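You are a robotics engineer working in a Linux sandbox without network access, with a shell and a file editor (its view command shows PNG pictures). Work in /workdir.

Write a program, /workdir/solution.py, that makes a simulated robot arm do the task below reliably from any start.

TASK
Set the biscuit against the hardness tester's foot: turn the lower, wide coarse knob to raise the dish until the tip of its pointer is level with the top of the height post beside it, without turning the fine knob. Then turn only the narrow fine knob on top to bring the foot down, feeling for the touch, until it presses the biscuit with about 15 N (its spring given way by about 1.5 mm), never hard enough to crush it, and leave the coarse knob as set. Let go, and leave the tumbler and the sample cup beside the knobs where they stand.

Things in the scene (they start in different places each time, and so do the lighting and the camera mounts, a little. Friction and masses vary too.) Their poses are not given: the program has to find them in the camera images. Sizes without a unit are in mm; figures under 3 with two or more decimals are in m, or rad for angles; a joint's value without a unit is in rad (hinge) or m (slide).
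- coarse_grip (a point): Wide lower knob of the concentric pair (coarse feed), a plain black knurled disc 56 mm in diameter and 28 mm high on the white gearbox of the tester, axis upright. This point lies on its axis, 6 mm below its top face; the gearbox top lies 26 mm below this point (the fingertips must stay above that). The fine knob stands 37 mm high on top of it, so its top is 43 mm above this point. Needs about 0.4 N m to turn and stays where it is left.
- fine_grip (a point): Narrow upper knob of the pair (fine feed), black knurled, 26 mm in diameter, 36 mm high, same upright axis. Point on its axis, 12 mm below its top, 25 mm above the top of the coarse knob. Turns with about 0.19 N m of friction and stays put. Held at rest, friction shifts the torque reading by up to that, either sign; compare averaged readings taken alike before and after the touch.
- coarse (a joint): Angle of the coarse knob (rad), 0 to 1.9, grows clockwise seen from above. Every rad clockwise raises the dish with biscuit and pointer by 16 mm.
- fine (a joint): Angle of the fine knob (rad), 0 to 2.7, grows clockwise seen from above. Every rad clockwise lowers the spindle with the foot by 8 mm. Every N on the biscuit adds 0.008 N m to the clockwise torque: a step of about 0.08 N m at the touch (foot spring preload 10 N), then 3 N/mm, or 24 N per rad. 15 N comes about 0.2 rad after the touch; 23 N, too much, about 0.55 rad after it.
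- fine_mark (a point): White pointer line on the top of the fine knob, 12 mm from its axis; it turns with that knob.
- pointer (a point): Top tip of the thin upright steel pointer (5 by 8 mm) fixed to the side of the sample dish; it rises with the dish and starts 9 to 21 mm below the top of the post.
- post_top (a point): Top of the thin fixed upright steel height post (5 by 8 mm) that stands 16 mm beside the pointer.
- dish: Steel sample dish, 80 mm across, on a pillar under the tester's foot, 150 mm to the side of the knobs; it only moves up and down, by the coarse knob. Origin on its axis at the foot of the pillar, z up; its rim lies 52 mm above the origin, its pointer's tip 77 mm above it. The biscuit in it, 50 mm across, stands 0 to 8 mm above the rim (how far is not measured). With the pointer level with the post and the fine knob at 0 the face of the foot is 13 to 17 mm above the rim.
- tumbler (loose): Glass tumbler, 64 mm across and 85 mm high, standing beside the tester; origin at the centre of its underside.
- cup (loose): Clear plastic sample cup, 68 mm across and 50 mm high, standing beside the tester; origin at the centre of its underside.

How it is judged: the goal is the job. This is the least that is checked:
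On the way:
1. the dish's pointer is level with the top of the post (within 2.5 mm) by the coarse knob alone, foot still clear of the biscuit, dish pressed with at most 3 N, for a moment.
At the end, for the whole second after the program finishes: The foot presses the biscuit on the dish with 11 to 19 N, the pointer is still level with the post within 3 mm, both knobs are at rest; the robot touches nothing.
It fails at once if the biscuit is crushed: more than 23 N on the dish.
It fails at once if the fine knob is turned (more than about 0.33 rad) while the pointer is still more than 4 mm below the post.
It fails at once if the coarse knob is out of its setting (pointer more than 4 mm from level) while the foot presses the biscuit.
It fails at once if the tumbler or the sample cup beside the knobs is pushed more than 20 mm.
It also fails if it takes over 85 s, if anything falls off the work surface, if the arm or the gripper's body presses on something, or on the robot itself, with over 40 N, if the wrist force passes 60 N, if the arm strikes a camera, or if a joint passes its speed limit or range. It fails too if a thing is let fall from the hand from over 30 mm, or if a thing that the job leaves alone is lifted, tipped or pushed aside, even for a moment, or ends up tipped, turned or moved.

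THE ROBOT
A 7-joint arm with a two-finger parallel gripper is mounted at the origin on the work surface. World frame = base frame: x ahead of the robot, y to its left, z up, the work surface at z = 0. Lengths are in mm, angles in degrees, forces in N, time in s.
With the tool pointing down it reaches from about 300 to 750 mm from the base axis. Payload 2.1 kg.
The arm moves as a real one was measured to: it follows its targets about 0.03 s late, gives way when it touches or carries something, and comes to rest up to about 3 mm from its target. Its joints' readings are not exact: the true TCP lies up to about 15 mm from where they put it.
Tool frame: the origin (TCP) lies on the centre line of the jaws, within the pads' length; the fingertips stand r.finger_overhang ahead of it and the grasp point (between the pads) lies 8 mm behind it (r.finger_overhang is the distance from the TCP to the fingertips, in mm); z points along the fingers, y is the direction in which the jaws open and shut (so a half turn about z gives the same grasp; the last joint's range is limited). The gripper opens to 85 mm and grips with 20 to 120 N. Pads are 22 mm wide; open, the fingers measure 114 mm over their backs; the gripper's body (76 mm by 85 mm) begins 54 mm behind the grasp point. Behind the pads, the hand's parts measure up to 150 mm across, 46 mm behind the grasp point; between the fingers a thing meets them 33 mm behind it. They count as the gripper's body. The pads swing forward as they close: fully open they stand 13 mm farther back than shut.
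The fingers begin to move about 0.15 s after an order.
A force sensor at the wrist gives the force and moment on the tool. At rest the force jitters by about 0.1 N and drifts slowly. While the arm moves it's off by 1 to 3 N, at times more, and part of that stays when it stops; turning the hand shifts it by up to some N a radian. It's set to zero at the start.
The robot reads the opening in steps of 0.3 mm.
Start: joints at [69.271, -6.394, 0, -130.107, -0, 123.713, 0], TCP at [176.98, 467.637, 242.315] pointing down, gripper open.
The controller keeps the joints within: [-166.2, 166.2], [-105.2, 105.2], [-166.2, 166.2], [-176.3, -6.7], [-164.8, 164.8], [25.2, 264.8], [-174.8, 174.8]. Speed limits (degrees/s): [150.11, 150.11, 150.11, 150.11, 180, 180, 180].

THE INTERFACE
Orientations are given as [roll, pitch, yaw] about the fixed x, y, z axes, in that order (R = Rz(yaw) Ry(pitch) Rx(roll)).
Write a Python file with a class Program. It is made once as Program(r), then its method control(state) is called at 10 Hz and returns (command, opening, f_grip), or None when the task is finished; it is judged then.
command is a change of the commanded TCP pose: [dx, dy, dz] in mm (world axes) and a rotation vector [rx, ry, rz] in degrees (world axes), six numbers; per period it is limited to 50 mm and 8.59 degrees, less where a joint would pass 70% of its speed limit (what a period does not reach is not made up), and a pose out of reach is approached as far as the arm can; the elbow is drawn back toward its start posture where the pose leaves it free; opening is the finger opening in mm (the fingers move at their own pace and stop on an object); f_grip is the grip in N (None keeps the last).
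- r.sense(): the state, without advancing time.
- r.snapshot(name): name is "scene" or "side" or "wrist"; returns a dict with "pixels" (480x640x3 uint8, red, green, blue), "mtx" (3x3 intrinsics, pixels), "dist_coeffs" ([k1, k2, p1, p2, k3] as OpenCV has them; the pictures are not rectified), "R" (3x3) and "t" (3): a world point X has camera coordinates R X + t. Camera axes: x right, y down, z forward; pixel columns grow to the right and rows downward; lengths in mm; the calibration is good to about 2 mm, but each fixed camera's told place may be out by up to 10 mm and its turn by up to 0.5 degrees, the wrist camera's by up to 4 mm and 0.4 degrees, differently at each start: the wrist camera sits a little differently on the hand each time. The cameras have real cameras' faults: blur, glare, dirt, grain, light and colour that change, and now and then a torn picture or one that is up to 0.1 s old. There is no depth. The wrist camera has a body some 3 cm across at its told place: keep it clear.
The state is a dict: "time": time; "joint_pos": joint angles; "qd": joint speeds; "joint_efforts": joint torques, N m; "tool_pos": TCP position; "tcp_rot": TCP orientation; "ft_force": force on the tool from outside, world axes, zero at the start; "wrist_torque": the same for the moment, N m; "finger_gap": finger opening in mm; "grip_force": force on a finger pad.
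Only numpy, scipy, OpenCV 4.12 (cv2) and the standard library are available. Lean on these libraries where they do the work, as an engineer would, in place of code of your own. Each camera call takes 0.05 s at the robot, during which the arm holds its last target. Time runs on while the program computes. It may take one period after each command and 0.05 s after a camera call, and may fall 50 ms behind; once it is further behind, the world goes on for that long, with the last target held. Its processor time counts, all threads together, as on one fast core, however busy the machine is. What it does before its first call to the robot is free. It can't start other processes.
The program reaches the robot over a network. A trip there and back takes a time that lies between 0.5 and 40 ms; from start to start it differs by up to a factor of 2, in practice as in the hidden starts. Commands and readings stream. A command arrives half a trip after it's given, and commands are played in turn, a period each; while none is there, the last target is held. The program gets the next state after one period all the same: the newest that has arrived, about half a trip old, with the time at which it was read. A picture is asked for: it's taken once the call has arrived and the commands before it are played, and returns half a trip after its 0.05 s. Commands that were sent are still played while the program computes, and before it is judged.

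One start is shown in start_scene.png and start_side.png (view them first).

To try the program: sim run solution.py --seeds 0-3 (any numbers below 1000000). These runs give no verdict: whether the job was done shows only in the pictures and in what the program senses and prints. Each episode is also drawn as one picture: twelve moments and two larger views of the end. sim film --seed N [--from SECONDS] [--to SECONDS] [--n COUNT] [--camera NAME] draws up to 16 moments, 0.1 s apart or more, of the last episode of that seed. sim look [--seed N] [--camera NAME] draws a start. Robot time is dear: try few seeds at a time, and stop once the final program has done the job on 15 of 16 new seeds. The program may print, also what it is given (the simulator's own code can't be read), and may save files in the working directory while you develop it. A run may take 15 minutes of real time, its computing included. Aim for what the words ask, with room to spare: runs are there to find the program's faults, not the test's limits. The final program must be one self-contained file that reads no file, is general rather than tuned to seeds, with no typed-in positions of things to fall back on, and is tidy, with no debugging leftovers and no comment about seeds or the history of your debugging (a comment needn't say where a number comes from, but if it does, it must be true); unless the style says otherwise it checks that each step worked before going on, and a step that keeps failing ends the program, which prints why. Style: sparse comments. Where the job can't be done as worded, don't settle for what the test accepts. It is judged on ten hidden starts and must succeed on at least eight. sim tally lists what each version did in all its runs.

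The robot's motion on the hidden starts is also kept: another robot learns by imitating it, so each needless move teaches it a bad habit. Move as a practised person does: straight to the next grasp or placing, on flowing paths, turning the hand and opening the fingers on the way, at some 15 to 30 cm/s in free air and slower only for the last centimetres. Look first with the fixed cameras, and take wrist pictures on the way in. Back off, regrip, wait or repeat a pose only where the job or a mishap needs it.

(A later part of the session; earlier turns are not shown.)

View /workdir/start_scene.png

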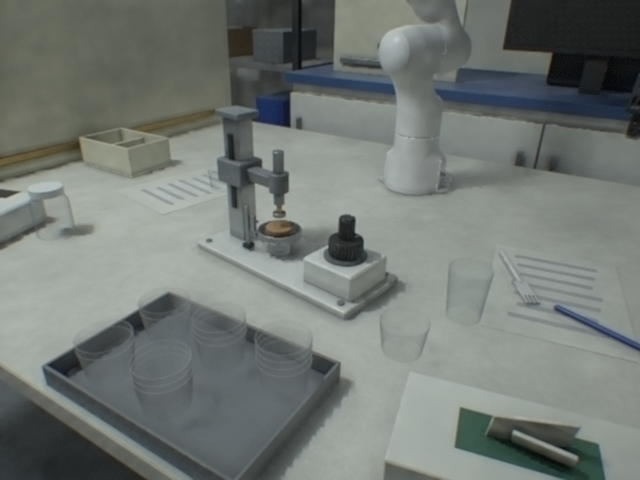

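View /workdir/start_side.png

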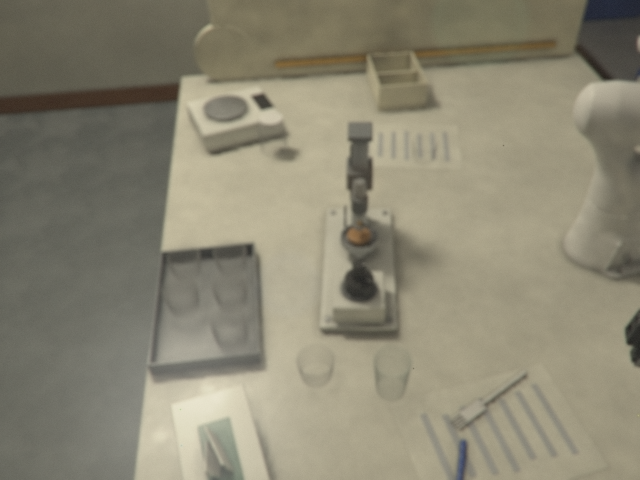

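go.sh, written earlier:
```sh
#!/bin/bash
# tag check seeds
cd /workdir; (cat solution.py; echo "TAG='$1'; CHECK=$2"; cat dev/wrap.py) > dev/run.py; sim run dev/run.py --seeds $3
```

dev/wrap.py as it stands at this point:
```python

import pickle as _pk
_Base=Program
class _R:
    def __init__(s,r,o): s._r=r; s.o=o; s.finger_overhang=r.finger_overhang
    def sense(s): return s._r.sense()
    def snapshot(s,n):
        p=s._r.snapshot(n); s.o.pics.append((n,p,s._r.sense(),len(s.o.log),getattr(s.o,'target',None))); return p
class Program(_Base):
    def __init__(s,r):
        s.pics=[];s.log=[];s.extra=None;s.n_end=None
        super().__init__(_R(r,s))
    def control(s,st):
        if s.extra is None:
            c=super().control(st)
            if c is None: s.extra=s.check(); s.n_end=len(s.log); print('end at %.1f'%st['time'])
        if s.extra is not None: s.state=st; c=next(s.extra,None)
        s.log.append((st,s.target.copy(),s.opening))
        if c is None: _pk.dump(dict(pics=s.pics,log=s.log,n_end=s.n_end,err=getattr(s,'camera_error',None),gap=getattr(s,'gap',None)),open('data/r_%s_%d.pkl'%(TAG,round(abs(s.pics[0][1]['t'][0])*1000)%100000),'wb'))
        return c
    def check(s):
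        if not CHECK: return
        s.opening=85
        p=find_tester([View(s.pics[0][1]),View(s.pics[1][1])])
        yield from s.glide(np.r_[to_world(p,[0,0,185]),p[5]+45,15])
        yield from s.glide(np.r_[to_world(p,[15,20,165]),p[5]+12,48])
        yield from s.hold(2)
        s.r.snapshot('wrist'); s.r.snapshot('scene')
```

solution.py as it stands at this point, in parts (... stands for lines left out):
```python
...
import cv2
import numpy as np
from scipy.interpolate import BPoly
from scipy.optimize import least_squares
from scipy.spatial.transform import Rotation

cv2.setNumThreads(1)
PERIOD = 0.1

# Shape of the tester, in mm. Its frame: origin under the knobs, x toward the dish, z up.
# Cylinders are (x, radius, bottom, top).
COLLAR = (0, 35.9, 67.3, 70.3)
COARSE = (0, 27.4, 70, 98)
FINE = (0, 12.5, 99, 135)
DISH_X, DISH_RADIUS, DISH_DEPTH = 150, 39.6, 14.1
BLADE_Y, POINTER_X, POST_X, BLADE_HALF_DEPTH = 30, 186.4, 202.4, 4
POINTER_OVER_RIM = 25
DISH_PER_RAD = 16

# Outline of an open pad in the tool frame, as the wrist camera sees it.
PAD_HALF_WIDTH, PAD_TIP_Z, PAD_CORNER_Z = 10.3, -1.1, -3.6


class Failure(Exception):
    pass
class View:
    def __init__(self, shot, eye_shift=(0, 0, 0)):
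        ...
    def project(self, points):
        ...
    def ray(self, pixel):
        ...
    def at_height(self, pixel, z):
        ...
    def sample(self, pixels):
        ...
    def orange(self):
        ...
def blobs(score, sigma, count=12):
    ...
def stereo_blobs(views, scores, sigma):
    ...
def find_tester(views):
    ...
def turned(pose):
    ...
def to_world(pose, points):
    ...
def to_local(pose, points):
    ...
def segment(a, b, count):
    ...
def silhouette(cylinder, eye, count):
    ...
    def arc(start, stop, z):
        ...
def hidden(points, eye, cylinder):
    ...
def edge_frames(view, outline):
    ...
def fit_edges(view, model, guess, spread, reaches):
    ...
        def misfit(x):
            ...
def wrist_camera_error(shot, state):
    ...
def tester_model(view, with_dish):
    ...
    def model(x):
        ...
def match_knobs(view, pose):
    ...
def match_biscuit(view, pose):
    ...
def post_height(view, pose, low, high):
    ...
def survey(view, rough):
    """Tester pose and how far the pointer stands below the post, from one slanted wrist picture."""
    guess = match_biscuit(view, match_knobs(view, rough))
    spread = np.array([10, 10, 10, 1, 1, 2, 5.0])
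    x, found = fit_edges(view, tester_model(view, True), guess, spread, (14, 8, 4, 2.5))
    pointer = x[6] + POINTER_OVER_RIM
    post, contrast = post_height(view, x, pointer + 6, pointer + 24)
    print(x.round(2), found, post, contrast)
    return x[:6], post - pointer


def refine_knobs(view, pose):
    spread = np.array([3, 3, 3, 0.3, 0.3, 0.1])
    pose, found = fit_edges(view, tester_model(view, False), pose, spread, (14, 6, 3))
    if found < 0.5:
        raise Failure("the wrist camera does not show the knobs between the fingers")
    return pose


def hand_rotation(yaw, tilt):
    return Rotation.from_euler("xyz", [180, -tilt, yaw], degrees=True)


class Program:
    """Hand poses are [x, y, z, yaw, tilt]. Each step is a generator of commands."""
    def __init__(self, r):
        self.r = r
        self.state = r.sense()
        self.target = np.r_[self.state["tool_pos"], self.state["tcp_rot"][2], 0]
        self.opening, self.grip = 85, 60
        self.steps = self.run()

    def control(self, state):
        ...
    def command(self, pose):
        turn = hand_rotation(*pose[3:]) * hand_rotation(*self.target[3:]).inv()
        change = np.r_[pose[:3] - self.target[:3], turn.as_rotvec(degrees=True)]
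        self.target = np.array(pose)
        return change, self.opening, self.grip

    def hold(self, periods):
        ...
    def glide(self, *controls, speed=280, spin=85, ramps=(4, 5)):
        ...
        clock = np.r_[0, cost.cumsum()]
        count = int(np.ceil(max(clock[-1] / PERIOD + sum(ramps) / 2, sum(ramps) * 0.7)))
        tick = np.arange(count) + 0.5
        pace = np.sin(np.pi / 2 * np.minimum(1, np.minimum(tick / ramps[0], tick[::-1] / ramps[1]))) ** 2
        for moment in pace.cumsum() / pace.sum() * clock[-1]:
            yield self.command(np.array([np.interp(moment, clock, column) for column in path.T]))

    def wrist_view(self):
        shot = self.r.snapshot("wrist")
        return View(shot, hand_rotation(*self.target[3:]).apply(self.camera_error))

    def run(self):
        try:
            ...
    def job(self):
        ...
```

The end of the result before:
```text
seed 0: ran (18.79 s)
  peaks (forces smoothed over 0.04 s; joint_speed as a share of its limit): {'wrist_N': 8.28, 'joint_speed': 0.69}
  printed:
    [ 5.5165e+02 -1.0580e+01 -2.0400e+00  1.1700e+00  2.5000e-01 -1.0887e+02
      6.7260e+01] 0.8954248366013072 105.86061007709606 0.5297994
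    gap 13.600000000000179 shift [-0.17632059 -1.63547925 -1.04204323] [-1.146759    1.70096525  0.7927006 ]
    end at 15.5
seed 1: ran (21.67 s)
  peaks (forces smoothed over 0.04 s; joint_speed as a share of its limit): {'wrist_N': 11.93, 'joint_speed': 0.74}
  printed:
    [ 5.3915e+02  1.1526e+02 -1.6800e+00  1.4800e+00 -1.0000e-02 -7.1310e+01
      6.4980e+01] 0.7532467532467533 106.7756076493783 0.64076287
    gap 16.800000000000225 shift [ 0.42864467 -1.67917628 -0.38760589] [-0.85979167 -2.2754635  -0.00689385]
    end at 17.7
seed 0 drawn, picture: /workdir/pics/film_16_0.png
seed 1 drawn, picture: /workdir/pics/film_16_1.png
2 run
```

```bash
cd /workdir; python3 -c "import matplotlib; print(matplotlib.__version__)"; cat > dev/show.py <<'E'
import sys,pickle,glob,cv2,numpy as np
np.set_printoptions(precision=2,suppress=True,linewidth=200)
rows=[]
for f in sorted(glob.glob('data/r_%s_*'%sys.argv[1])):
    d=pickle.load(open(f,'rb')); print(f)
    for i,(st,t,o) in enumerate(d['log'][:d['n_end']]):
        if i>25 and len(rows)==1: 
            e=st['tool_pos']-d['log'][i-1][1][:3]
            print('%3d %.2f yaw %.1f %.1f q7 %.0f gap %.1f g %.0f'%(i,st['time'],t[3],st['tcp_rot'][2],st['joint_pos'][6],st['finger_gap'],st['grip_force']),e,st['ft_force'],'%.3f'%st['wrist_torque'][2])
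    W=[p[1]['pixels'][...,::-1] for p in d['pics'] if p[0]=='wrist'][1:]
    rows.append(np.vstack([np.hstack([W[0],W[1],W[3]]),np.hstack(W[4:7])]))
cv2.imwrite('pics/z.png',np.vstack(rows))
E
python3 dev/show.py a
```

View /workdir/pics/z.png

View /workdir/pics/film_16_0.png

```text
data/r_a_39509.pkl
data/r_a_64245.pkl
 26 2.76 yaw -101.4 -101.3 q7 129 gap 85.1 g 0 [ 1.51  0.06 -0.81] [-0.55 -4.19  0.82] -0.031
 27 2.86 yaw -101.0 -101.3 q7 130 gap 85.1 g 0 [ 1.28  0.96 -0.44] [-0.68 -4.15  1.04] -0.031
 28 3.02 yaw -97.5 -101.2 q7 129 gap 85.1 g 0 [ 1.1   0.88 -0.47] [-0.53 -4.49  1.04] -0.030
 29 3.12 yaw -91.1 -98.2 q7 127 gap 85.1 g 0 [ 3.67  4.73 -0.27] [ 0.85 -2.61  0.32] -0.013
 30 3.22 yaw -84.2 -92.3 q7 120 gap 85.1 g 0 [4.99 7.41 0.72] [ 0.33 -2.6   1.03] -0.030
 31 3.32 yaw -77.3 -85.6 q7 110 gap 85.1 g 0 [2.58 2.35 2.71] [ 0.13 -5.55  1.21] -0.059
 32 3.42 yaw -70.4 -78.7 q7 99 gap 85.1 g 0 [ 0.14 -1.44  3.14] [-1.35 -5.52  1.41] -0.057
 33 3.52 yaw -63.5 -72.1 q7 87 gap 85.1 g 0 [-0.42  0.18  2.02] [ 0.6  -3.8  -0.33] -0.045
 34 3.62 yaw -58.6 -65.7 q7 74 gap 85.1 g 0 [-1.33  1.78  4.08] [ 0.14 -4.08 -0.14] -0.053
 35 3.72 yaw -56.7 -60.6 q7 63 gap 85.1 g 0 [-2.6  -0.1   7.85] [ 0.35 -5.12  1.3 ] -0.035
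 36 3.82 yaw -56.2 -58.1 q7 58 gap 85.1 g 0 [-2.08 -2.72  5.95] [ 2.16 -5.79  0.26] -0.033
 37 3.92 yaw -56.1 -57.3 q7 57 gap 85.1 g 0 [-0.79 -0.58  2.45] [ 1.31 -3.97 -1.36] -0.029
 38 4.02 yaw -56.1 -57.0 q7 57 gap 85.1 g 0 [-0.3   2.46  1.59] [ 0.97 -2.51 -0.43] -0.028
 39 4.12 yaw -56.1 -57.1 q7 57 gap 85.1 g 0 [-0.48  1.56  1.96] [ 1.3  -4.18 -0.14] -0.039
 40 4.22 yaw -56.1 -57.1 q7 56 gap 85.1 g 0 [-0.49  0.39  1.54] [ 1.28 -4.12 -0.06] -0.044
 41 4.32 yaw -56.1 -57.1 q7 56 gap 85.1 g 0 [-0.37  0.95  1.08] [ 1.11 -3.71 -0.39] -0.036
 42 4.42 yaw -56.1 -57.0 q7 56 gap 85.1 g 0 [-0.31  1.51  1.09] [ 0.96 -3.64 -0.22] -0.040
 43 4.57 yaw -56.1 -57.1 q7 56 gap 85.1 g 0 [-0.3   1.17  1.21] [ 1.13 -3.95 -0.09] -0.033
 44 4.67 yaw -56.1 -57.1 q7 56 gap 79.5 g 0 [-0.2   1.9   1.96] [ 0.95 -3.86 -0.2 ] -0.035
 45 4.77 yaw -56.1 -57.1 q7 56 gap 65.8 g 0 [-0.36  1.18  1.83] [ 0.88 -4.14 -0.16] -0.037
 46 4.87 yaw -56.1 -57.1 q7 56 gap 53.8 g 65 [0.05 1.38 2.48] [ 2.72 -6.14 -7.65] -0.074
 47 4.97 yaw -56.1 -57.1 q7 56 gap 53.8 g 65 [0.15 1.29 2.39] [-0.61 -4.02  3.52] -0.054
 48 5.07 yaw -56.1 -57.1 q7 56 gap 53.8 g 65 [0.15 1.29 2.39] [-0.72 -4.05  3.94] -0.040
 49 5.17 yaw -56.1 -57.1 q7 56 gap 53.8 g 65 [0.15 1.29 2.38] [-0.88 -4.34  4.21] -0.007
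 50 5.27 yaw -56.1 -57.1 q7 56 gap 53.8 g 65 [0.14 1.3  2.38] [-0.8  -4.36  4.56] 0.026
 51 5.37 yaw -56.1 -57.1 q7 56 gap 53.8 g 65 [0.14 1.29 2.37] [-0.82 -4.34  4.75] 0.032
 52 5.47 yaw -56.1 -57.1 q7 56 gap 53.8 g 65 [0.14 1.29 2.37] [-0.94 -4.36  4.77] 0.027
 53 5.57 yaw -56.2 -57.1 q7 56 gap 53.8 g 65 [0.14 1.29 2.37] [-0.94 -4.44  4.74] 0.002
 54 5.72 yaw -57.4 -57.1 q7 56 gap 53.8 g 65 [0.14 1.27 2.37] [-0.9  -4.19  4.81] 0.015
 55 5.83 yaw -60.1 -57.8 q7 57 gap 53.8 g 66 [0.14 1.26 2.37] [-0.94 -4.09  4.82] 0.407
 56 5.92 yaw -63.9 -60.3 q7 59 gap 53.8 g 65 [0.14 1.26 2.37] [-0.7  -4.15  5.34] 0.398
 57 6.03 yaw -67.8 -63.8 q7 63 gap 53.8 g 65 [0.12 1.24 2.37] [-0.85 -3.19  4.87] 0.400
 58 6.12 yaw -71.7 -67.7 q7 67 gap 53.8 g 65 [0.1  1.26 2.41] [-0.21 -3.79  2.86] 0.409
 59 6.22 yaw -75.6 -71.6 q7 70 gap 53.8 g 65 [0.08 1.27 2.42] [-0.18 -4.58  2.01] 0.397
 60 6.33 yaw -79.5 -75.5 q7 74 gap 53.8 g 65 [0.06 1.28 2.41] [-0.06 -4.15  2.52] 0.412
 61 6.42 yaw -83.4 -79.4 q7 78 gap 53.8 g 65 [0.04 1.29 2.41] [-0.3  -4.06  1.88] 0.397
 62 6.53 yaw -87.3 -83.3 q7 82 gap 53.8 g 65 [0.04 1.3  2.41] [-0.31 -4.64  1.85] 0.403
 63 6.62 yaw -91.2 -87.2 q7 86 gap 53.8 g 65 [0.04 1.3  2.41] [-0.59 -4.14  2.19] 0.397
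 64 6.72 yaw -95.1 -91.1 q7 89 gap 53.8 g 65 [0.03 1.31 2.4 ] [-0.23 -4.25  2.18] 0.403
 65 6.83 yaw -98.9 -95.0 q7 93 gap 53.8 g 65 [0.03 1.32 2.4 ] [-0.35 -4.32  2.04] 0.412
 66 6.92 yaw -102.0 -98.8 q7 97 gap 53.8 g 65 [0.02 1.32 2.4 ] [-1.35 -4.04  2.39] 0.414
 67 7.03 yaw -103.9 -102.0 q7 100 gap 53.8 g 65 [0.02 1.33 2.4 ] [-1.1  -4.68  1.86] 0.398
 68 7.12 yaw -104.7 -104.1 q7 102 gap 53.8 g 65 [0.02 1.34 2.4 ] [-1.47 -4.11  2.52] 0.407
 69 7.22 yaw -104.8 -105.2 q7 103 gap 53.8 g 65 [0.02 1.35 2.4 ] [-1.2  -4.43  2.  ] 0.401
 70 7.33 yaw -104.8 -105.4 q7 103 gap 53.8 g 65 [0.01 1.35 2.4 ] [-1.04 -4.52  1.91] 0.410
 71 7.42 yaw -104.8 -105.4 q7 103 gap 53.8 g 65 [0.01 1.36 2.4 ] [-1.19 -4.88  1.8 ] 0.401
 72 7.53 yaw -104.8 -105.4 q7 103 gap 53.8 g 65 [0.02 1.36 2.39] [-1.28 -4.97  2.26] 0.399
 73 7.62 yaw -104.8 -105.4 q7 103 gap 53.8 g 65 [0.03 1.35 2.39] [-1.48 -4.89  2.41] 0.407
 74 7.78 yaw -104.8 -105.4 q7 103 gap 53.8 g 65 [0.03 1.35 2.38] [-1.59 -4.96  2.82] 0.404
 75 7.88 yaw -104.8 -105.7 q7 104 gap 59.6 g 0 [-0.39  1.47  1.24] [-0.31 -4.16  0.13] -0.031
 76 7.97 yaw -104.8 -105.7 q7 104 gap 71.7 g 0 [-0.69  1.95  0.26] [-1.17 -4.48 -0.07] -0.040
 77 8.07 yaw -104.8 -105.7 q7 104 gap 72.0 g 0 [0.21 1.96 0.89] [-0.42 -4.11  0.18] -0.040
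 78 8.18 yaw -104.5 -105.7 q7 104 gap 72.0 g 0 [0.3  1.73 0.94] [-0.6  -4.27  0.14] -0.032
 79 8.28 yaw -102.0 -105.6 q7 104 gap 72.0 g 0 [0.28 1.76 0.8 ] [-0.64 -4.42  0.17] -0.041
 80 8.38 yaw -96.5 -103.5 q7 102 gap 72.0 g 0 [ 0.31  2.2  -0.04] [-0.89 -4.71 -0.17] -0.044
 81 8.47 yaw -88.9 -98.5 q7 97 gap 72.0 g 0 [ 0.68  2.54 -1.01] [-0.71 -4.53 -0.1 ] -0.036
 82 8.57 yaw -80.9 -91.2 q7 91 gap 72.0 g 0 [ 0.94  2.36 -0.93] [-0.04 -4.73 -0.92] -0.032
 83 8.68 yaw -72.9 -83.3 q7 83 gap 72.0 g 0 [ 1.    2.05 -0.19] [ 0.54 -4.98 -0.39] -0.035
 84 8.78 yaw -64.9 -75.3 q7 75 gap 72.0 g 0 [ 1.11  1.99 -0.03] [ 1.53 -4.45 -0.04] -0.023
 85 8.88 yaw -57.0 -67.3 q7 68 gap 72.0 g 0 [ 1.24  2.16 -0.36] [ 0.55 -4.1  -0.92] -0.033
 86 8.97 yaw -49.0 -59.4 q7 60 gap 72.0 g 0 [ 1.28  2.16 -0.46] [ 1.11 -4.64  0.46] -0.027
 87 9.07 yaw -41.0 -51.4 q7 52 gap 72.0 g 0 [ 1.23  2.04 -0.3 ] [ 1.16 -4.19  0.11] -0.031
 88 9.18 yaw -33.3 -43.4 q7 44 gap 72.0 g 0 [ 1.2   2.03 -0.23] [ 1.47 -3.62 -0.07] -0.030
 89 9.28 yaw -26.9 -35.6 q7 37 gap 72.0 g 0 [ 1.21  2.06 -0.27] [ 1.73 -3.25  0.17] -0.023
 90 9.38 yaw -22.9 -29.1 q7 30 gap 72.0 g 0 [ 1.19  1.9  -0.01] [ 1.58 -3.13  0.09] -0.035
 91 9.47 yaw -21.3 -24.7 q7 26 gap 72.0 g 0 [1.13 1.5  0.38] [ 2.   -3.3   0.17] -0.025
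 92 9.57 yaw -21.1 -22.6 q7 23 gap 72.0 g 0 [1.07 1.22 0.54] [ 1.72 -2.82 -0.07] -0.024
 93 9.68 yaw -21.1 -22.2 q7 23 gap 72.0 g 0 [0.99 1.22 0.45] [ 1.67 -2.88  0.04] -0.027
 94 9.78 yaw -21.1 -22.1 q7 23 gap 72.0 g 0 [0.91 1.22 0.39] [ 1.69 -2.93 -0.09] -0.034
 95 9.88 yaw -21.1 -22.1 q7 23 gap 66.4 g 0 [0.91 1.13 0.38] [ 1.73 -2.83 -0.18] -0.031
 96 9.97 yaw -21.1 -22.1 q7 23 gap 51.5 g 0 [0.89 1.04 0.34] [ 1.61 -2.96  0.06] -0.029
 97 10.07 yaw -21.1 -22.1 q7 23 gap 36.4 g 0 [0.87 1.15 0.31] [ 1.59 -2.82  0.05] -0.024
 98 10.18 yaw -21.1 -22.1 q7 23 gap 24.4 g 60 [0.55 0.66 0.75] [  6.22  -0.46 -13.73] 0.021
 99 10.28 yaw -21.1 -22.1 q7 23 gap 24.4 g 61 [0.66 0.74 0.62] [ 1.67 -3.21  0.64] -0.027
100 10.38 yaw -21.1 -22.1 q7 23 gap 24.4 g 61 [0.66 0.76 0.63] [ 1.79 -3.36  0.6 ] -0.057
101 10.47 yaw -21.1 -22.1 q7 23 gap 24.4 g 61 [0.66 0.77 0.63] [ 1.82 -3.37  0.56] -0.026
102 10.57 yaw -21.1 -22.1 q7 23 gap 24.4 g 61 [0.66 0.77 0.63] [ 1.76 -3.32  0.51] -0.030
103 10.68 yaw -21.1 -22.1 q7 23 gap 24.4 g 61 [0.65 0.78 0.63] [ 1.85 -3.24  0.5 ] -0.033
104 10.78 yaw -21.1 -22.1 q7 23 gap 24.4 g 61 [0.65 0.78 0.63] [ 1.95 -3.23  0.46] -0.032
105 10.88 yaw -23.1 -22.1 q7 23 gap 24.4 g 61 [0.65 0.78 0.63] [ 1.99 -3.25  0.47] -0.031
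106 11.03 yaw -25.1 -23.5 q7 24 gap 24.4 g 61 [0.64 0.73 0.63] [ 1.91 -2.94  0.64] 0.154
107 11.13 yaw -27.1 -25.5 q7 26 gap 24.4 g 61 [0.64 0.74 0.64] [ 1.39 -3.42  0.8 ] 0.166
108 11.23 yaw -29.1 -27.5 q7 28 gap 24.4 g 61 [0.64 0.72 0.64] [ 1.14 -2.99  0.92] 0.157
109 11.33 yaw -31.1 -29.5 q7 30 gap 24.4 g 61 [0.63 0.7  0.64] [ 0.86 -3.42  0.82] 0.160
110 11.43 yaw -33.1 -31.5 q7 32 gap 24.4 g 61 [0.61 0.69 0.64] [ 1.41 -3.54  0.54] 0.159
111 11.53 yaw -35.1 -33.5 q7 33 gap 24.4 g 61 [0.59 0.68 0.64] [ 1.21 -3.61  1.17] 0.149
112 11.63 yaw -37.1 -35.5 q7 35 gap 24.4 g 61 [0.56 0.67 0.64] [ 1.11 -3.9   1.63] 0.154
113 11.73 yaw -39.1 -37.5 q7 37 gap 24.4 g 61 [0.54 0.65 0.64] [ 1.73 -4.13  1.18] 0.148
114 11.83 yaw -41.1 -39.5 q7 39 gap 24.4 g 61 [0.52 0.64 0.64] [ 1.26 -4.03  0.66] 0.147
115 11.93 yaw -43.1 -41.5 q7 41 gap 24.4 g 61 [0.5  0.62 0.65] [ 2.02 -4.13  0.63] 0.156
116 12.03 yaw -45.1 -43.5 q7 43 gap 24.4 g 61 [0.48 0.61 0.66] [ 1.43 -4.41 -0.  ] 0.154
117 12.13 yaw -47.1 -45.5 q7 45 gap 24.4 g 61 [0.45 0.6  0.66] [ 1.6  -4.22 -0.09] 0.147
118 12.23 yaw -49.1 -47.5 q7 47 gap 24.4 g 61 [0.43 0.58 0.67] [ 1.56 -4.15  0.09] 0.164
119 12.33 yaw -51.1 -49.5 q7 49 gap 24.4 g 61 [0.4  0.57 0.67] [ 1.72 -4.09 -0.08] 0.154
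120 12.43 yaw -53.1 -51.5 q7 51 gap 24.4 g 61 [0.38 0.56 0.68] [ 1.75 -4.26 -0.75] 0.161
121 12.53 yaw -55.1 -53.5 q7 53 gap 24.4 g 61 [0.35 0.54 0.68] [ 1.87 -3.95 -0.93] 0.153
122 12.63 yaw -57.1 -55.5 q7 55 gap 24.4 g 61 [0.32 0.53 0.69] [ 1.62 -4.47 -1.1 ] 0.152
123 12.73 yaw -59.1 -57.5 q7 57 gap 24.4 g 61 [0.29 0.52 0.69] [ 1.82 -4.81 -1.45] 0.154
124 12.83 yaw -61.1 -59.5 q7 59 gap 24.4 g 61 [0.27 0.51 0.69] [ 1.84 -4.87 -1.36] 0.150
125 12.93 yaw -63.1 -61.5 q7 61 gap 24.4 g 61 [0.24 0.5  0.69] [ 1.81 -5.06 -1.61] 0.160
126 13.03 yaw -65.1 -63.5 q7 63 gap 24.4 g 61 [0.22 0.49 0.69] [ 1.74 -5.08 -1.47] 0.152
127 13.13 yaw -67.1 -65.5 q7 65 gap 24.4 g 61 [0.2  0.48 0.69] [ 1.42 -5.11 -1.37] 0.193
128 13.23 yaw -69.1 -67.5 q7 67 gap 24.4 g 61 [0.17 0.47 0.69] [ 1.39 -5.11 -1.69] 0.240
129 13.33 yaw -71.1 -69.5 q7 69 gap 24.4 g 61 [0.15 0.46 0.69] [ 0.87 -5.13 -1.5 ] 0.244
130 13.43 yaw -73.1 -71.4 q7 71 gap 24.4 g 61 [0.12 0.45 0.69] [ 0.67 -4.91 -1.33] 0.257
131 13.53 yaw -75.1 -73.4 q7 73 gap 24.4 g 61 [0.09 0.44 0.69] [ 0.75 -4.69 -1.78] 0.266
132 13.63 yaw -75.1 -75.4 q7 75 gap 24.4 g 61 [0.07 0.44 0.69] [ 0.59 -5.59 -1.83] 0.260
133 13.73 yaw -75.1 -75.9 q7 75 gap 24.4 g 61 [0.06 0.46 0.69] [ 0.74 -5.94 -1.56] 0.263
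134 13.83 yaw -75.1 -75.9 q7 75 gap 24.4 g 61 [0.06 0.46 0.69] [ 0.6  -5.93 -1.62] 0.255
135 13.93 yaw -75.1 -75.9 q7 75 gap 24.4 g 61 [0.06 0.46 0.69] [ 0.72 -5.8  -1.51] 0.273
136 14.03 yaw -75.1 -75.9 q7 75 gap 24.4 g 61 [0.06 0.46 0.69] [ 0.66 -5.81 -1.55] 0.257
137 14.13 yaw -75.1 -75.9 q7 75 gap 24.4 g 61 [0.06 0.46 0.69] [ 0.72 -5.85 -1.61] 0.255
138 14.28 yaw -75.1 -75.9 q7 75 gap 24.4 g 61 [0.06 0.47 0.69] [ 0.61 -5.95 -1.59] 0.259
139 14.38 yaw -75.1 -76.0 q7 75 gap 30.2 g 0 [-0.26  0.63  0.34] [ 0.54 -4.8  -0.23] -0.040
140 14.48 yaw -75.1 -76.0 q7 75 gap 45.1 g 0 [-0.2   1.77  0.66] [ 0.52 -4.12  0.15] -0.045
141 14.58 yaw -75.1 -76.0 q7 75 gap 50.1 g 0 [0.11 1.94 0.97] [ 0.55 -4.19 -0.12] -0.048
142 14.68 yaw -75.1 -76.1 q7 75 gap 50.1 g 0 [0.   1.46 0.93] [ 0.41 -4.28 -0.25] -0.028
143 14.78 yaw -75.1 -76.1 q7 75 gap 50.1 g 0 [0.   1.54 0.93] [ 0.48 -4.22 -0.03] -0.033
144 14.88 yaw -75.1 -76.0 q7 75 gap 50.1 g 0 [0.05 1.83 0.22] [ 0.41 -4.36 -0.27] -0.037
145 14.98 yaw -75.1 -76.0 q7 75 gap 50.1 g 0 [ 0.64  1.81 -3.74] [ 0.08 -4.12 -1.42] -0.047
146 15.08 yaw -75.1 -76.0 q7 75 gap 50.1 g 0 [ 1.52  1.78 -7.19] [ 0.23 -3.66 -1.55] -0.036
147 15.18 yaw -75.1 -76.0 q7 75 gap 50.1 g 0 [ 1.64  1.9  -4.28] [ 0.77 -3.61 -0.08] -0.038
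148 15.28 yaw -75.1 -76.0 q7 75 gap 50.1 g 0 [0.61 1.99 2.12] [ 0.56 -4.14  1.52] -0.037
149 15.38 yaw -75.1 -76.0 q7 75 gap 50.1 g 0 [-0.1   1.93  2.97] [ 0.4  -4.48  0.56] -0.036
Traceback (most recent call last):
  File "<string>", line 1, in <module>
    import matplotlib; print(matplotlib.__version__)
    ^^^^^^^^^^^^^^^^^
ModuleNotFoundError: No module named 'matplotlib'
```

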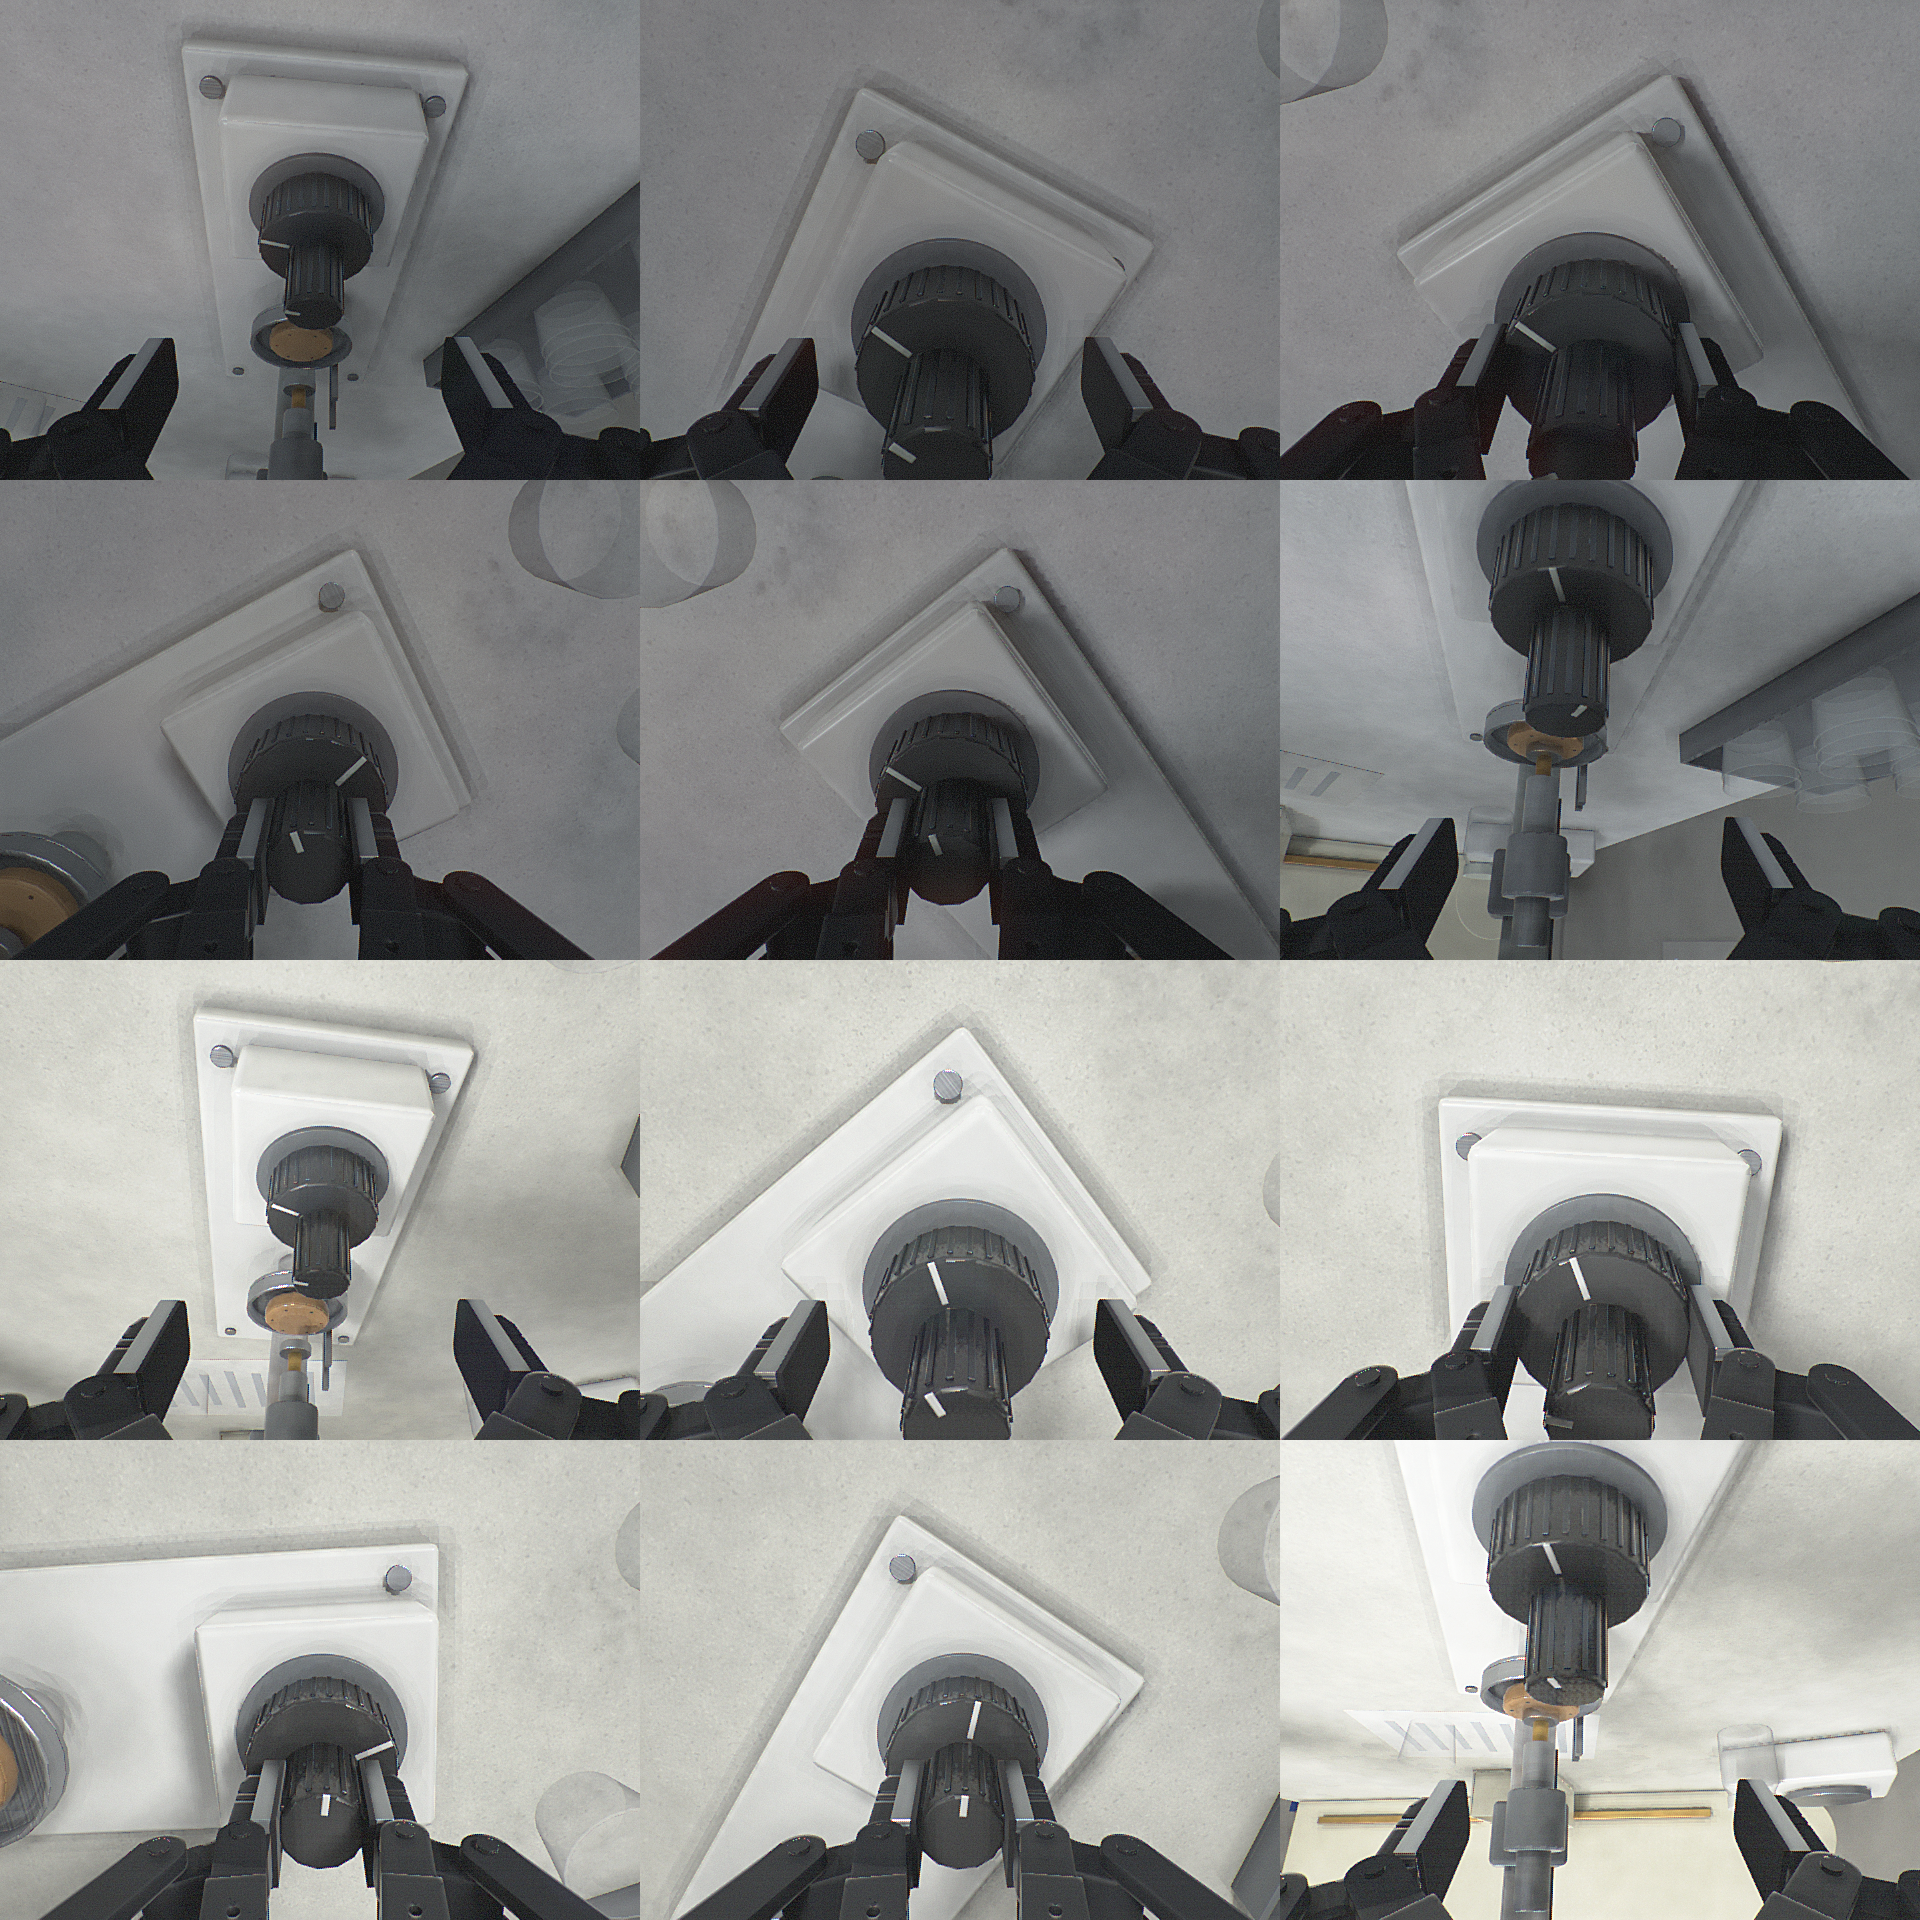

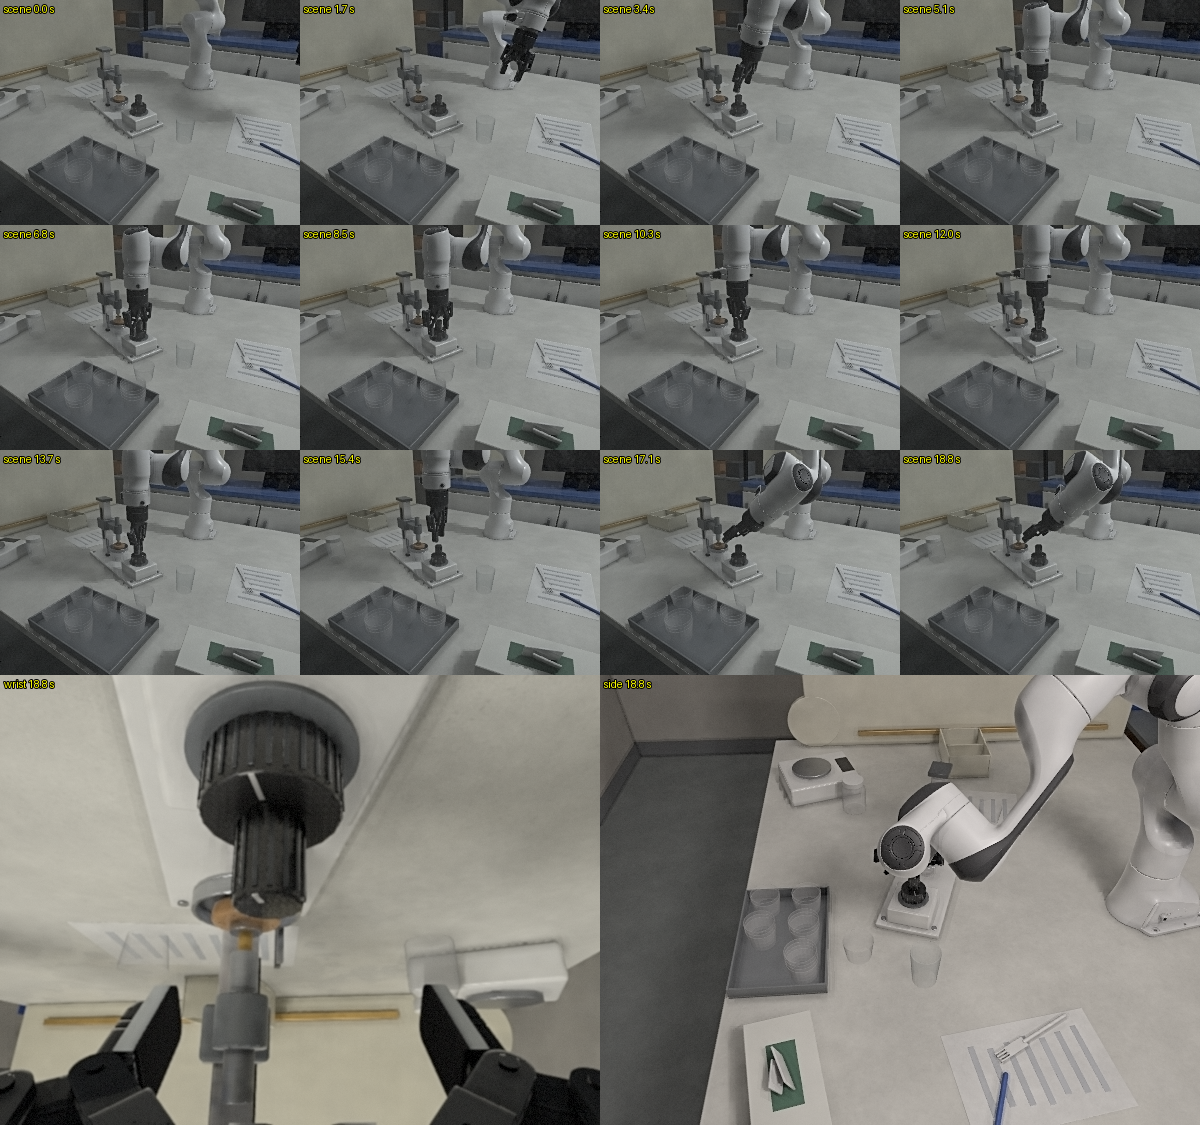

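```bash
cd /workdir; python3 - <<'E'
s=open('solution.py').read()
s=s.replace('''DISH_PER_RAD = 16
''','''DISH_PER_DEGREE = np.radians(16)
COARSE_GRASP_Z, FINE_GRASP_Z = 90, 119

# Fine feed, in degrees, N and N m.
FEEL_STEP, FINE_TRAVEL = 2.5, 142
TOUCH_TORQUE, TORQUE_PER_NEWTON, NEWTON_PER_DEGREE = 0.08, 0.008, np.radians(24)
TURN_AFTER_TOUCH = 12.5
''')
s=s.replace('''def hand_rotation(''','''def coarse_mark(view, pose):
    """Direction of the white line on the coarse knob, in degrees about the tester's axis."""
    radii, angles = np.arange(16, 25.), np.radians(np.arange(0, 360.))
    rings = radii[:, None] * np.exp(1j * angles)

    def light(spots):
        return view.sample(view.project(to_world(pose, np.stack([spots.real, spots.imag, 0 * spots.real + COARSE[3]], -1))))

    polar = light(rings)
    ridge = np.percentile(polar - np.maximum(np.roll(polar, 10, 1), np.roll(polar, -10, 1)), 25, axis=0)
    if ridge.max() < 0.25:
        raise Failure("the wrist camera does not show the coarse knob's mark")
    angle, across = angles[ridge.argmax()], np.arange(-3, 3.01, 0.1)
    strip = light((radii[:, None] + 1j * across) * np.exp(1j * angle))
    weight = np.maximum(strip - (strip.max(1, keepdims=True) + strip.min(1, keepdims=True)) / 2, 0)
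    return np.degrees(angle + np.arctan(np.polyfit(radii, weight @ across / weight.sum(1), 1)[0]))


def wrapped(degrees):
    return (degrees + 180) % 360 - 180


def hand_rotation(''')
s=s[:s.index("    def wrist_view(self):")]+'''    def shift(self, x=0, y=0, z=0, clockwise=0):
        return self.target + [x, y, z, -clockwise, 0]

    def wrist_view(self):
        return View(self.r.snapshot("wrist"), hand_rotation(*self.target[3:]).apply(self.camera_error))

    def run(self):
        try:
            rough = retried(lambda: find_tester([View(self.r.snapshot(name)) for name in ("scene", "side")]))
            self.camera_error = retried(lambda: wrist_camera_error(self.r.snapshot("wrist"), self.state))
            tester, gap = yield from self.guarded(self.look(rough))
            bearing = np.degrees(np.arctan2(tester[1], tester[0]))
            yield from self.guarded(self.level_dish(tester, gap, bearing))
            yield from self.guarded(self.load_biscuit(bearing))
        except Failure as failure:
            print("Stopped:", failure)
        if self.at_knobs:
            yield from self.release(self.state["finger_gap"] + 24)
            yield from self.glide(self.shift(z=60), speed=150)

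    def guarded(self, step):
        while True:
            try:
                command = next(step)
            except StopIteration as done:
                return done.value
            yield command
            if np.linalg.norm(self.state["ft_force"]) > 35:
                raise Failure("the hand met unexpected resistance")

    def look(self, rough):
        """Come in with the hand slanted, so that the camera sees past the knobs to the pointer and the post."""
        for x, y, z, tilt in ((-40, 0, 175, 30), (-30, 12, 180, 32), (-20, 0, 170, 34)):
            yield from self.glide(np.r_[to_world(rough, [x, y, z]), rough[5] + 8, tilt])
            yield from self.hold(1)
            try:
                return survey(self.wrist_view(), rough)
            except Failure as failure:
                reason = failure
        raise reason

    def grasp(self, knob):
        width = 2 * knob[1]
        self.opening = width - 10
        for _ in range(15):
            yield from self.hold(1)
            if self.state["grip_force"] > GRIP / 2:
                break
        yield from self.hold(1)
        if self.state["grip_force"] < GRIP / 2 or abs(self.state["finger_gap"] - width) > 4:
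            raise Failure(f"the fingers closed to {self.state['finger_gap']:.0f} mm, not on the knob")

    def release(self, opening):
        self.opening, clear = min(opening, 85), min(self.state["finger_gap"] + 4, 80)
        for _ in range(15):
            yield from self.hold(1)
            if self.state["finger_gap"] > clear:
                return
        print("The fingers are slow to open")

    def level_dish(self, tester, gap, bearing):
        # The yaw leaves the last joint room for the whole turn.
        grasp = np.r_[to_world(tester, [0, 0, COARSE_GRASP_Z]), bearing - 60, 0]
        self.at_knobs = True
        yield from self.glide(grasp + [0, 0, 80, 0, 0], grasp + [0, 0, 55, 0, 0], grasp, speed=150, spin=60, ramps=(4, 6))
        yield from self.hold(1)

        def knobs_and_mark():
            view = self.wrist_view()
            pose = refine_knobs(view, tester)
            return pose, coarse_mark(view, pose)

        tester, start = retried(knobs_and_mark)
        off_centre = to_world(tester, [0, 0, COARSE_GRASP_Z]) - self.r.sense()["tool_pos"]
        self.opening = 2 * COARSE[1] - 10
        yield from self.glide(self.shift(*off_centre), ramps=(1, 1))
        yield from self.grasp(COARSE)
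        remaining = needed = gap / DISH_PER_DEGREE
        for _ in range(3):
            yield from self.glide(self.shift(clockwise=remaining), spin=50, ramps=(3, 4))
            yield from self.hold(1)
            remaining = needed - wrapped(start - retried(lambda: coarse_mark(self.wrist_view(), tester)))
            print("gap %.1f off" % gap, off_centre.round(1), "remaining %.1f" % remaining)
            if abs(remaining) * DISH_PER_DEGREE < 0.8:
                return
            if self.state["joint_pos"][6] + remaining > 170:
                break
        raise Failure("the coarse knob does not follow the hand")

    def load_biscuit(self, bearing):
        yield from self.release(72)
        rise = FINE_GRASP_Z - COARSE_GRASP_Z
        grasp = np.r_[self.shift(z=rise)[:3], bearing - 22, 0]
        for command in self.glide(self.shift(z=rise * 0.7), grasp, ramps=(3, 4)):
            yield command
            if self.target[2] > grasp[2] - 5:
                self.opening = 42
        yield from self.grasp(FINE)

        first_target, first_yaw = self.target[3], self.state["tcp_rot"][2]
        angles, torques = [], []
        goal, touch = FINE_TRAVEL, None
        while (left := goal - (first_target - self.target[3])) > 0.05:
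            yield self.command(self.shift(clockwise=min(left, FEEL_STEP)))
            angles.append(wrapped(first_yaw - self.state["tcp_rot"][2]))
            torques.append(self.state["wrist_torque"][2])
            touch = find_touch(np.array(angles), np.array(torques))
            goal = FINE_TRAVEL if touch is None else touch[0] + TURN_AFTER_TOUCH
        yield from self.hold(2)
        print(touch)
'''
s=s.replace("self.opening, self.grip = 85, 60","self.opening = 85\n        self.at_knobs = False").replace("self.opening, self.grip","self.opening, GRIP").replace("PERIOD = 0.1\n","PERIOD = 0.1\nGRIP = 60\n")
s=s.replace('''def wrapped(''','''def find_touch(angles, torques):
    """Angle at which the torque stepped up and stayed up, and the free-running torque before it; or None."""
    moving = angles > 3
    angles, torques = angles[moving], torques[moving]
    for i in range(4, len(torques) - 1):
        free = np.median(torques[max(0, i - 12):i - 1])
        level = free + TOUCH_TORQUE / 2
        if torques[i - 1] <= level and (torques[i:] > level).all():
            return np.interp(level, torques[i - 1:i + 1], angles[i - 1:i + 1]), free
    return None


def retried(measure, tries=3):
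    for _ in range(tries - 1):
        try:
            return measure()
        except Failure:
            pass
    return measure()


def wrapped(''')
s=s.replace("print(x.round(2), found, post, contrast)","print(x.round(1).tolist(), '%.2f post %.1f %.2f' % (found, post, contrast))")
open('solution.py','w').write(s)
s=open('dev/wrap.py').read()
s=s.replace("[15,20,165]),p[5]+12,48","[20,5,160]),p[5]+18,50")
open('dev/wrap.py','w').write(s)
E
dev/go.sh b 1 2-9 | grep -v drawn
```

```text
seed 2: ran (9.12 s)
  peaks (forces smoothed over 0.04 s; joint_speed as a share of its limit): {'wrist_N': 2.44, 'joint_speed': 0.71}
  printed:
    [519.3, 6.8, 8.9, 0.8, 8.6, -108.8, 77.1] 0.34 post 116.9 0.34
    Stopped: the wrist camera does not show the knobs between the fingers
    end at 5.8
seed 3: ran (18.47 s, 0.05 s of it while the program computed)
  peaks (forces smoothed over 0.04 s; joint_speed as a share of its limit): {'wrist_N': 10.66, 'joint_speed': 0.73}
  printed:
    [496.1, -15.4, -2.7, 0.6, 0.4, -86.1, 64.0] 0.80 post 107.4 0.39
    gap 18.4 off [-0.5 -1.3 -0.3] remaining -0.5
    (np.float64(85.22378868925908), np.float64(0.1925127826803303))
    end at 14.4
seed 4: ran (16.42 s)
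  peaks (forces smoothed over 0.04 s; joint_speed as a share of its limit): {'wrist_N': 12.72, 'joint_speed': 0.66}
  printed:
    [582.0, 33.8, -2.2, 0.7, 0.9, -106.0, 64.4] 0.86 post 109.4 0.61
    gap 20.0 off [-0.4  0.2  1.1] remaining 0.6
    (np.float64(45.41609493090348), np.float64(0.1690804352509615))
    end at 13.1
seed 5: ran (16.42 s)
  peaks (forces smoothed over 0.04 s; joint_speed as a share of its limit): {'wrist_N': 13.97, 'joint_speed': 0.69}
  printed:
    [568.3, 87.6, -2.2, 0.6, 0.1, -98.0, 61.0] 0.79 post 104.8 0.53
    gap 18.8 off [-1.6  0.4  1. ] remaining 0.8
    (np.float64(50.38316046765063), np.float64(0.12418784546471122))
    end at 13.0
seed 6: ran (18.12 s)
  peaks (forces smoothed over 0.04 s; joint_speed as a share of its limit): {'wrist_N': 15.31, 'joint_speed': 0.73}
  printed:
    [542.1, 4.1, -2.0, 1.1, 0.5, -94.3, 65.4] 0.70 post 107.8 0.58
    gap 17.4 off [-0.9 -0.1  0.7] remaining 0.4
    (np.float64(83.02527981780386), np.float64(0.28234889389347567))
    end at 14.2
seed 7: ran (16.93 s)
  peaks (forces smoothed over 0.04 s; joint_speed as a share of its limit): {'wrist_N': 13.69, 'joint_speed': 0.67}
  printed:
    [550.6, 104.1, -2.1, 0.9, 0.7, -100.1, 69.3] 0.76 post 105.7 0.56
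    gap 11.4 off [-0.8  0.   0.4] remaining 0.4
    (np.float64(75.74869147272392), np.float64(0.17906026785801232))
    end at 13.2
seed 8: ran (16.82 s)
  peaks (forces smoothed over 0.04 s; joint_speed as a share of its limit): {'wrist_N': 14.8, 'joint_speed': 0.73}
  printed:
    [519.6, 122.6, -2.4, 0.1, 1.0, -77.6, 66.2] 0.78 post 109.2 0.83
    gap 18.0 off [-1.6 -0.7  0.4] remaining 0.2
    (np.float64(64.91236294588961), np.float64(0.1874383302816396))
    end at 13.1
seed 9: ran (9.27 s)
  peaks (forces smoothed over 0.04 s; joint_speed as a share of its limit): {'wrist_N': 2.35, 'joint_speed': 0.74}
  printed:
    [583.0, -37.5, 8.1, 0.2, 11.4, -78.0, 73.6] 0.35 post 121.2 0.23
    Stopped: the wrist camera does not show the knobs between the fingers
    end at 5.8
8 run
```

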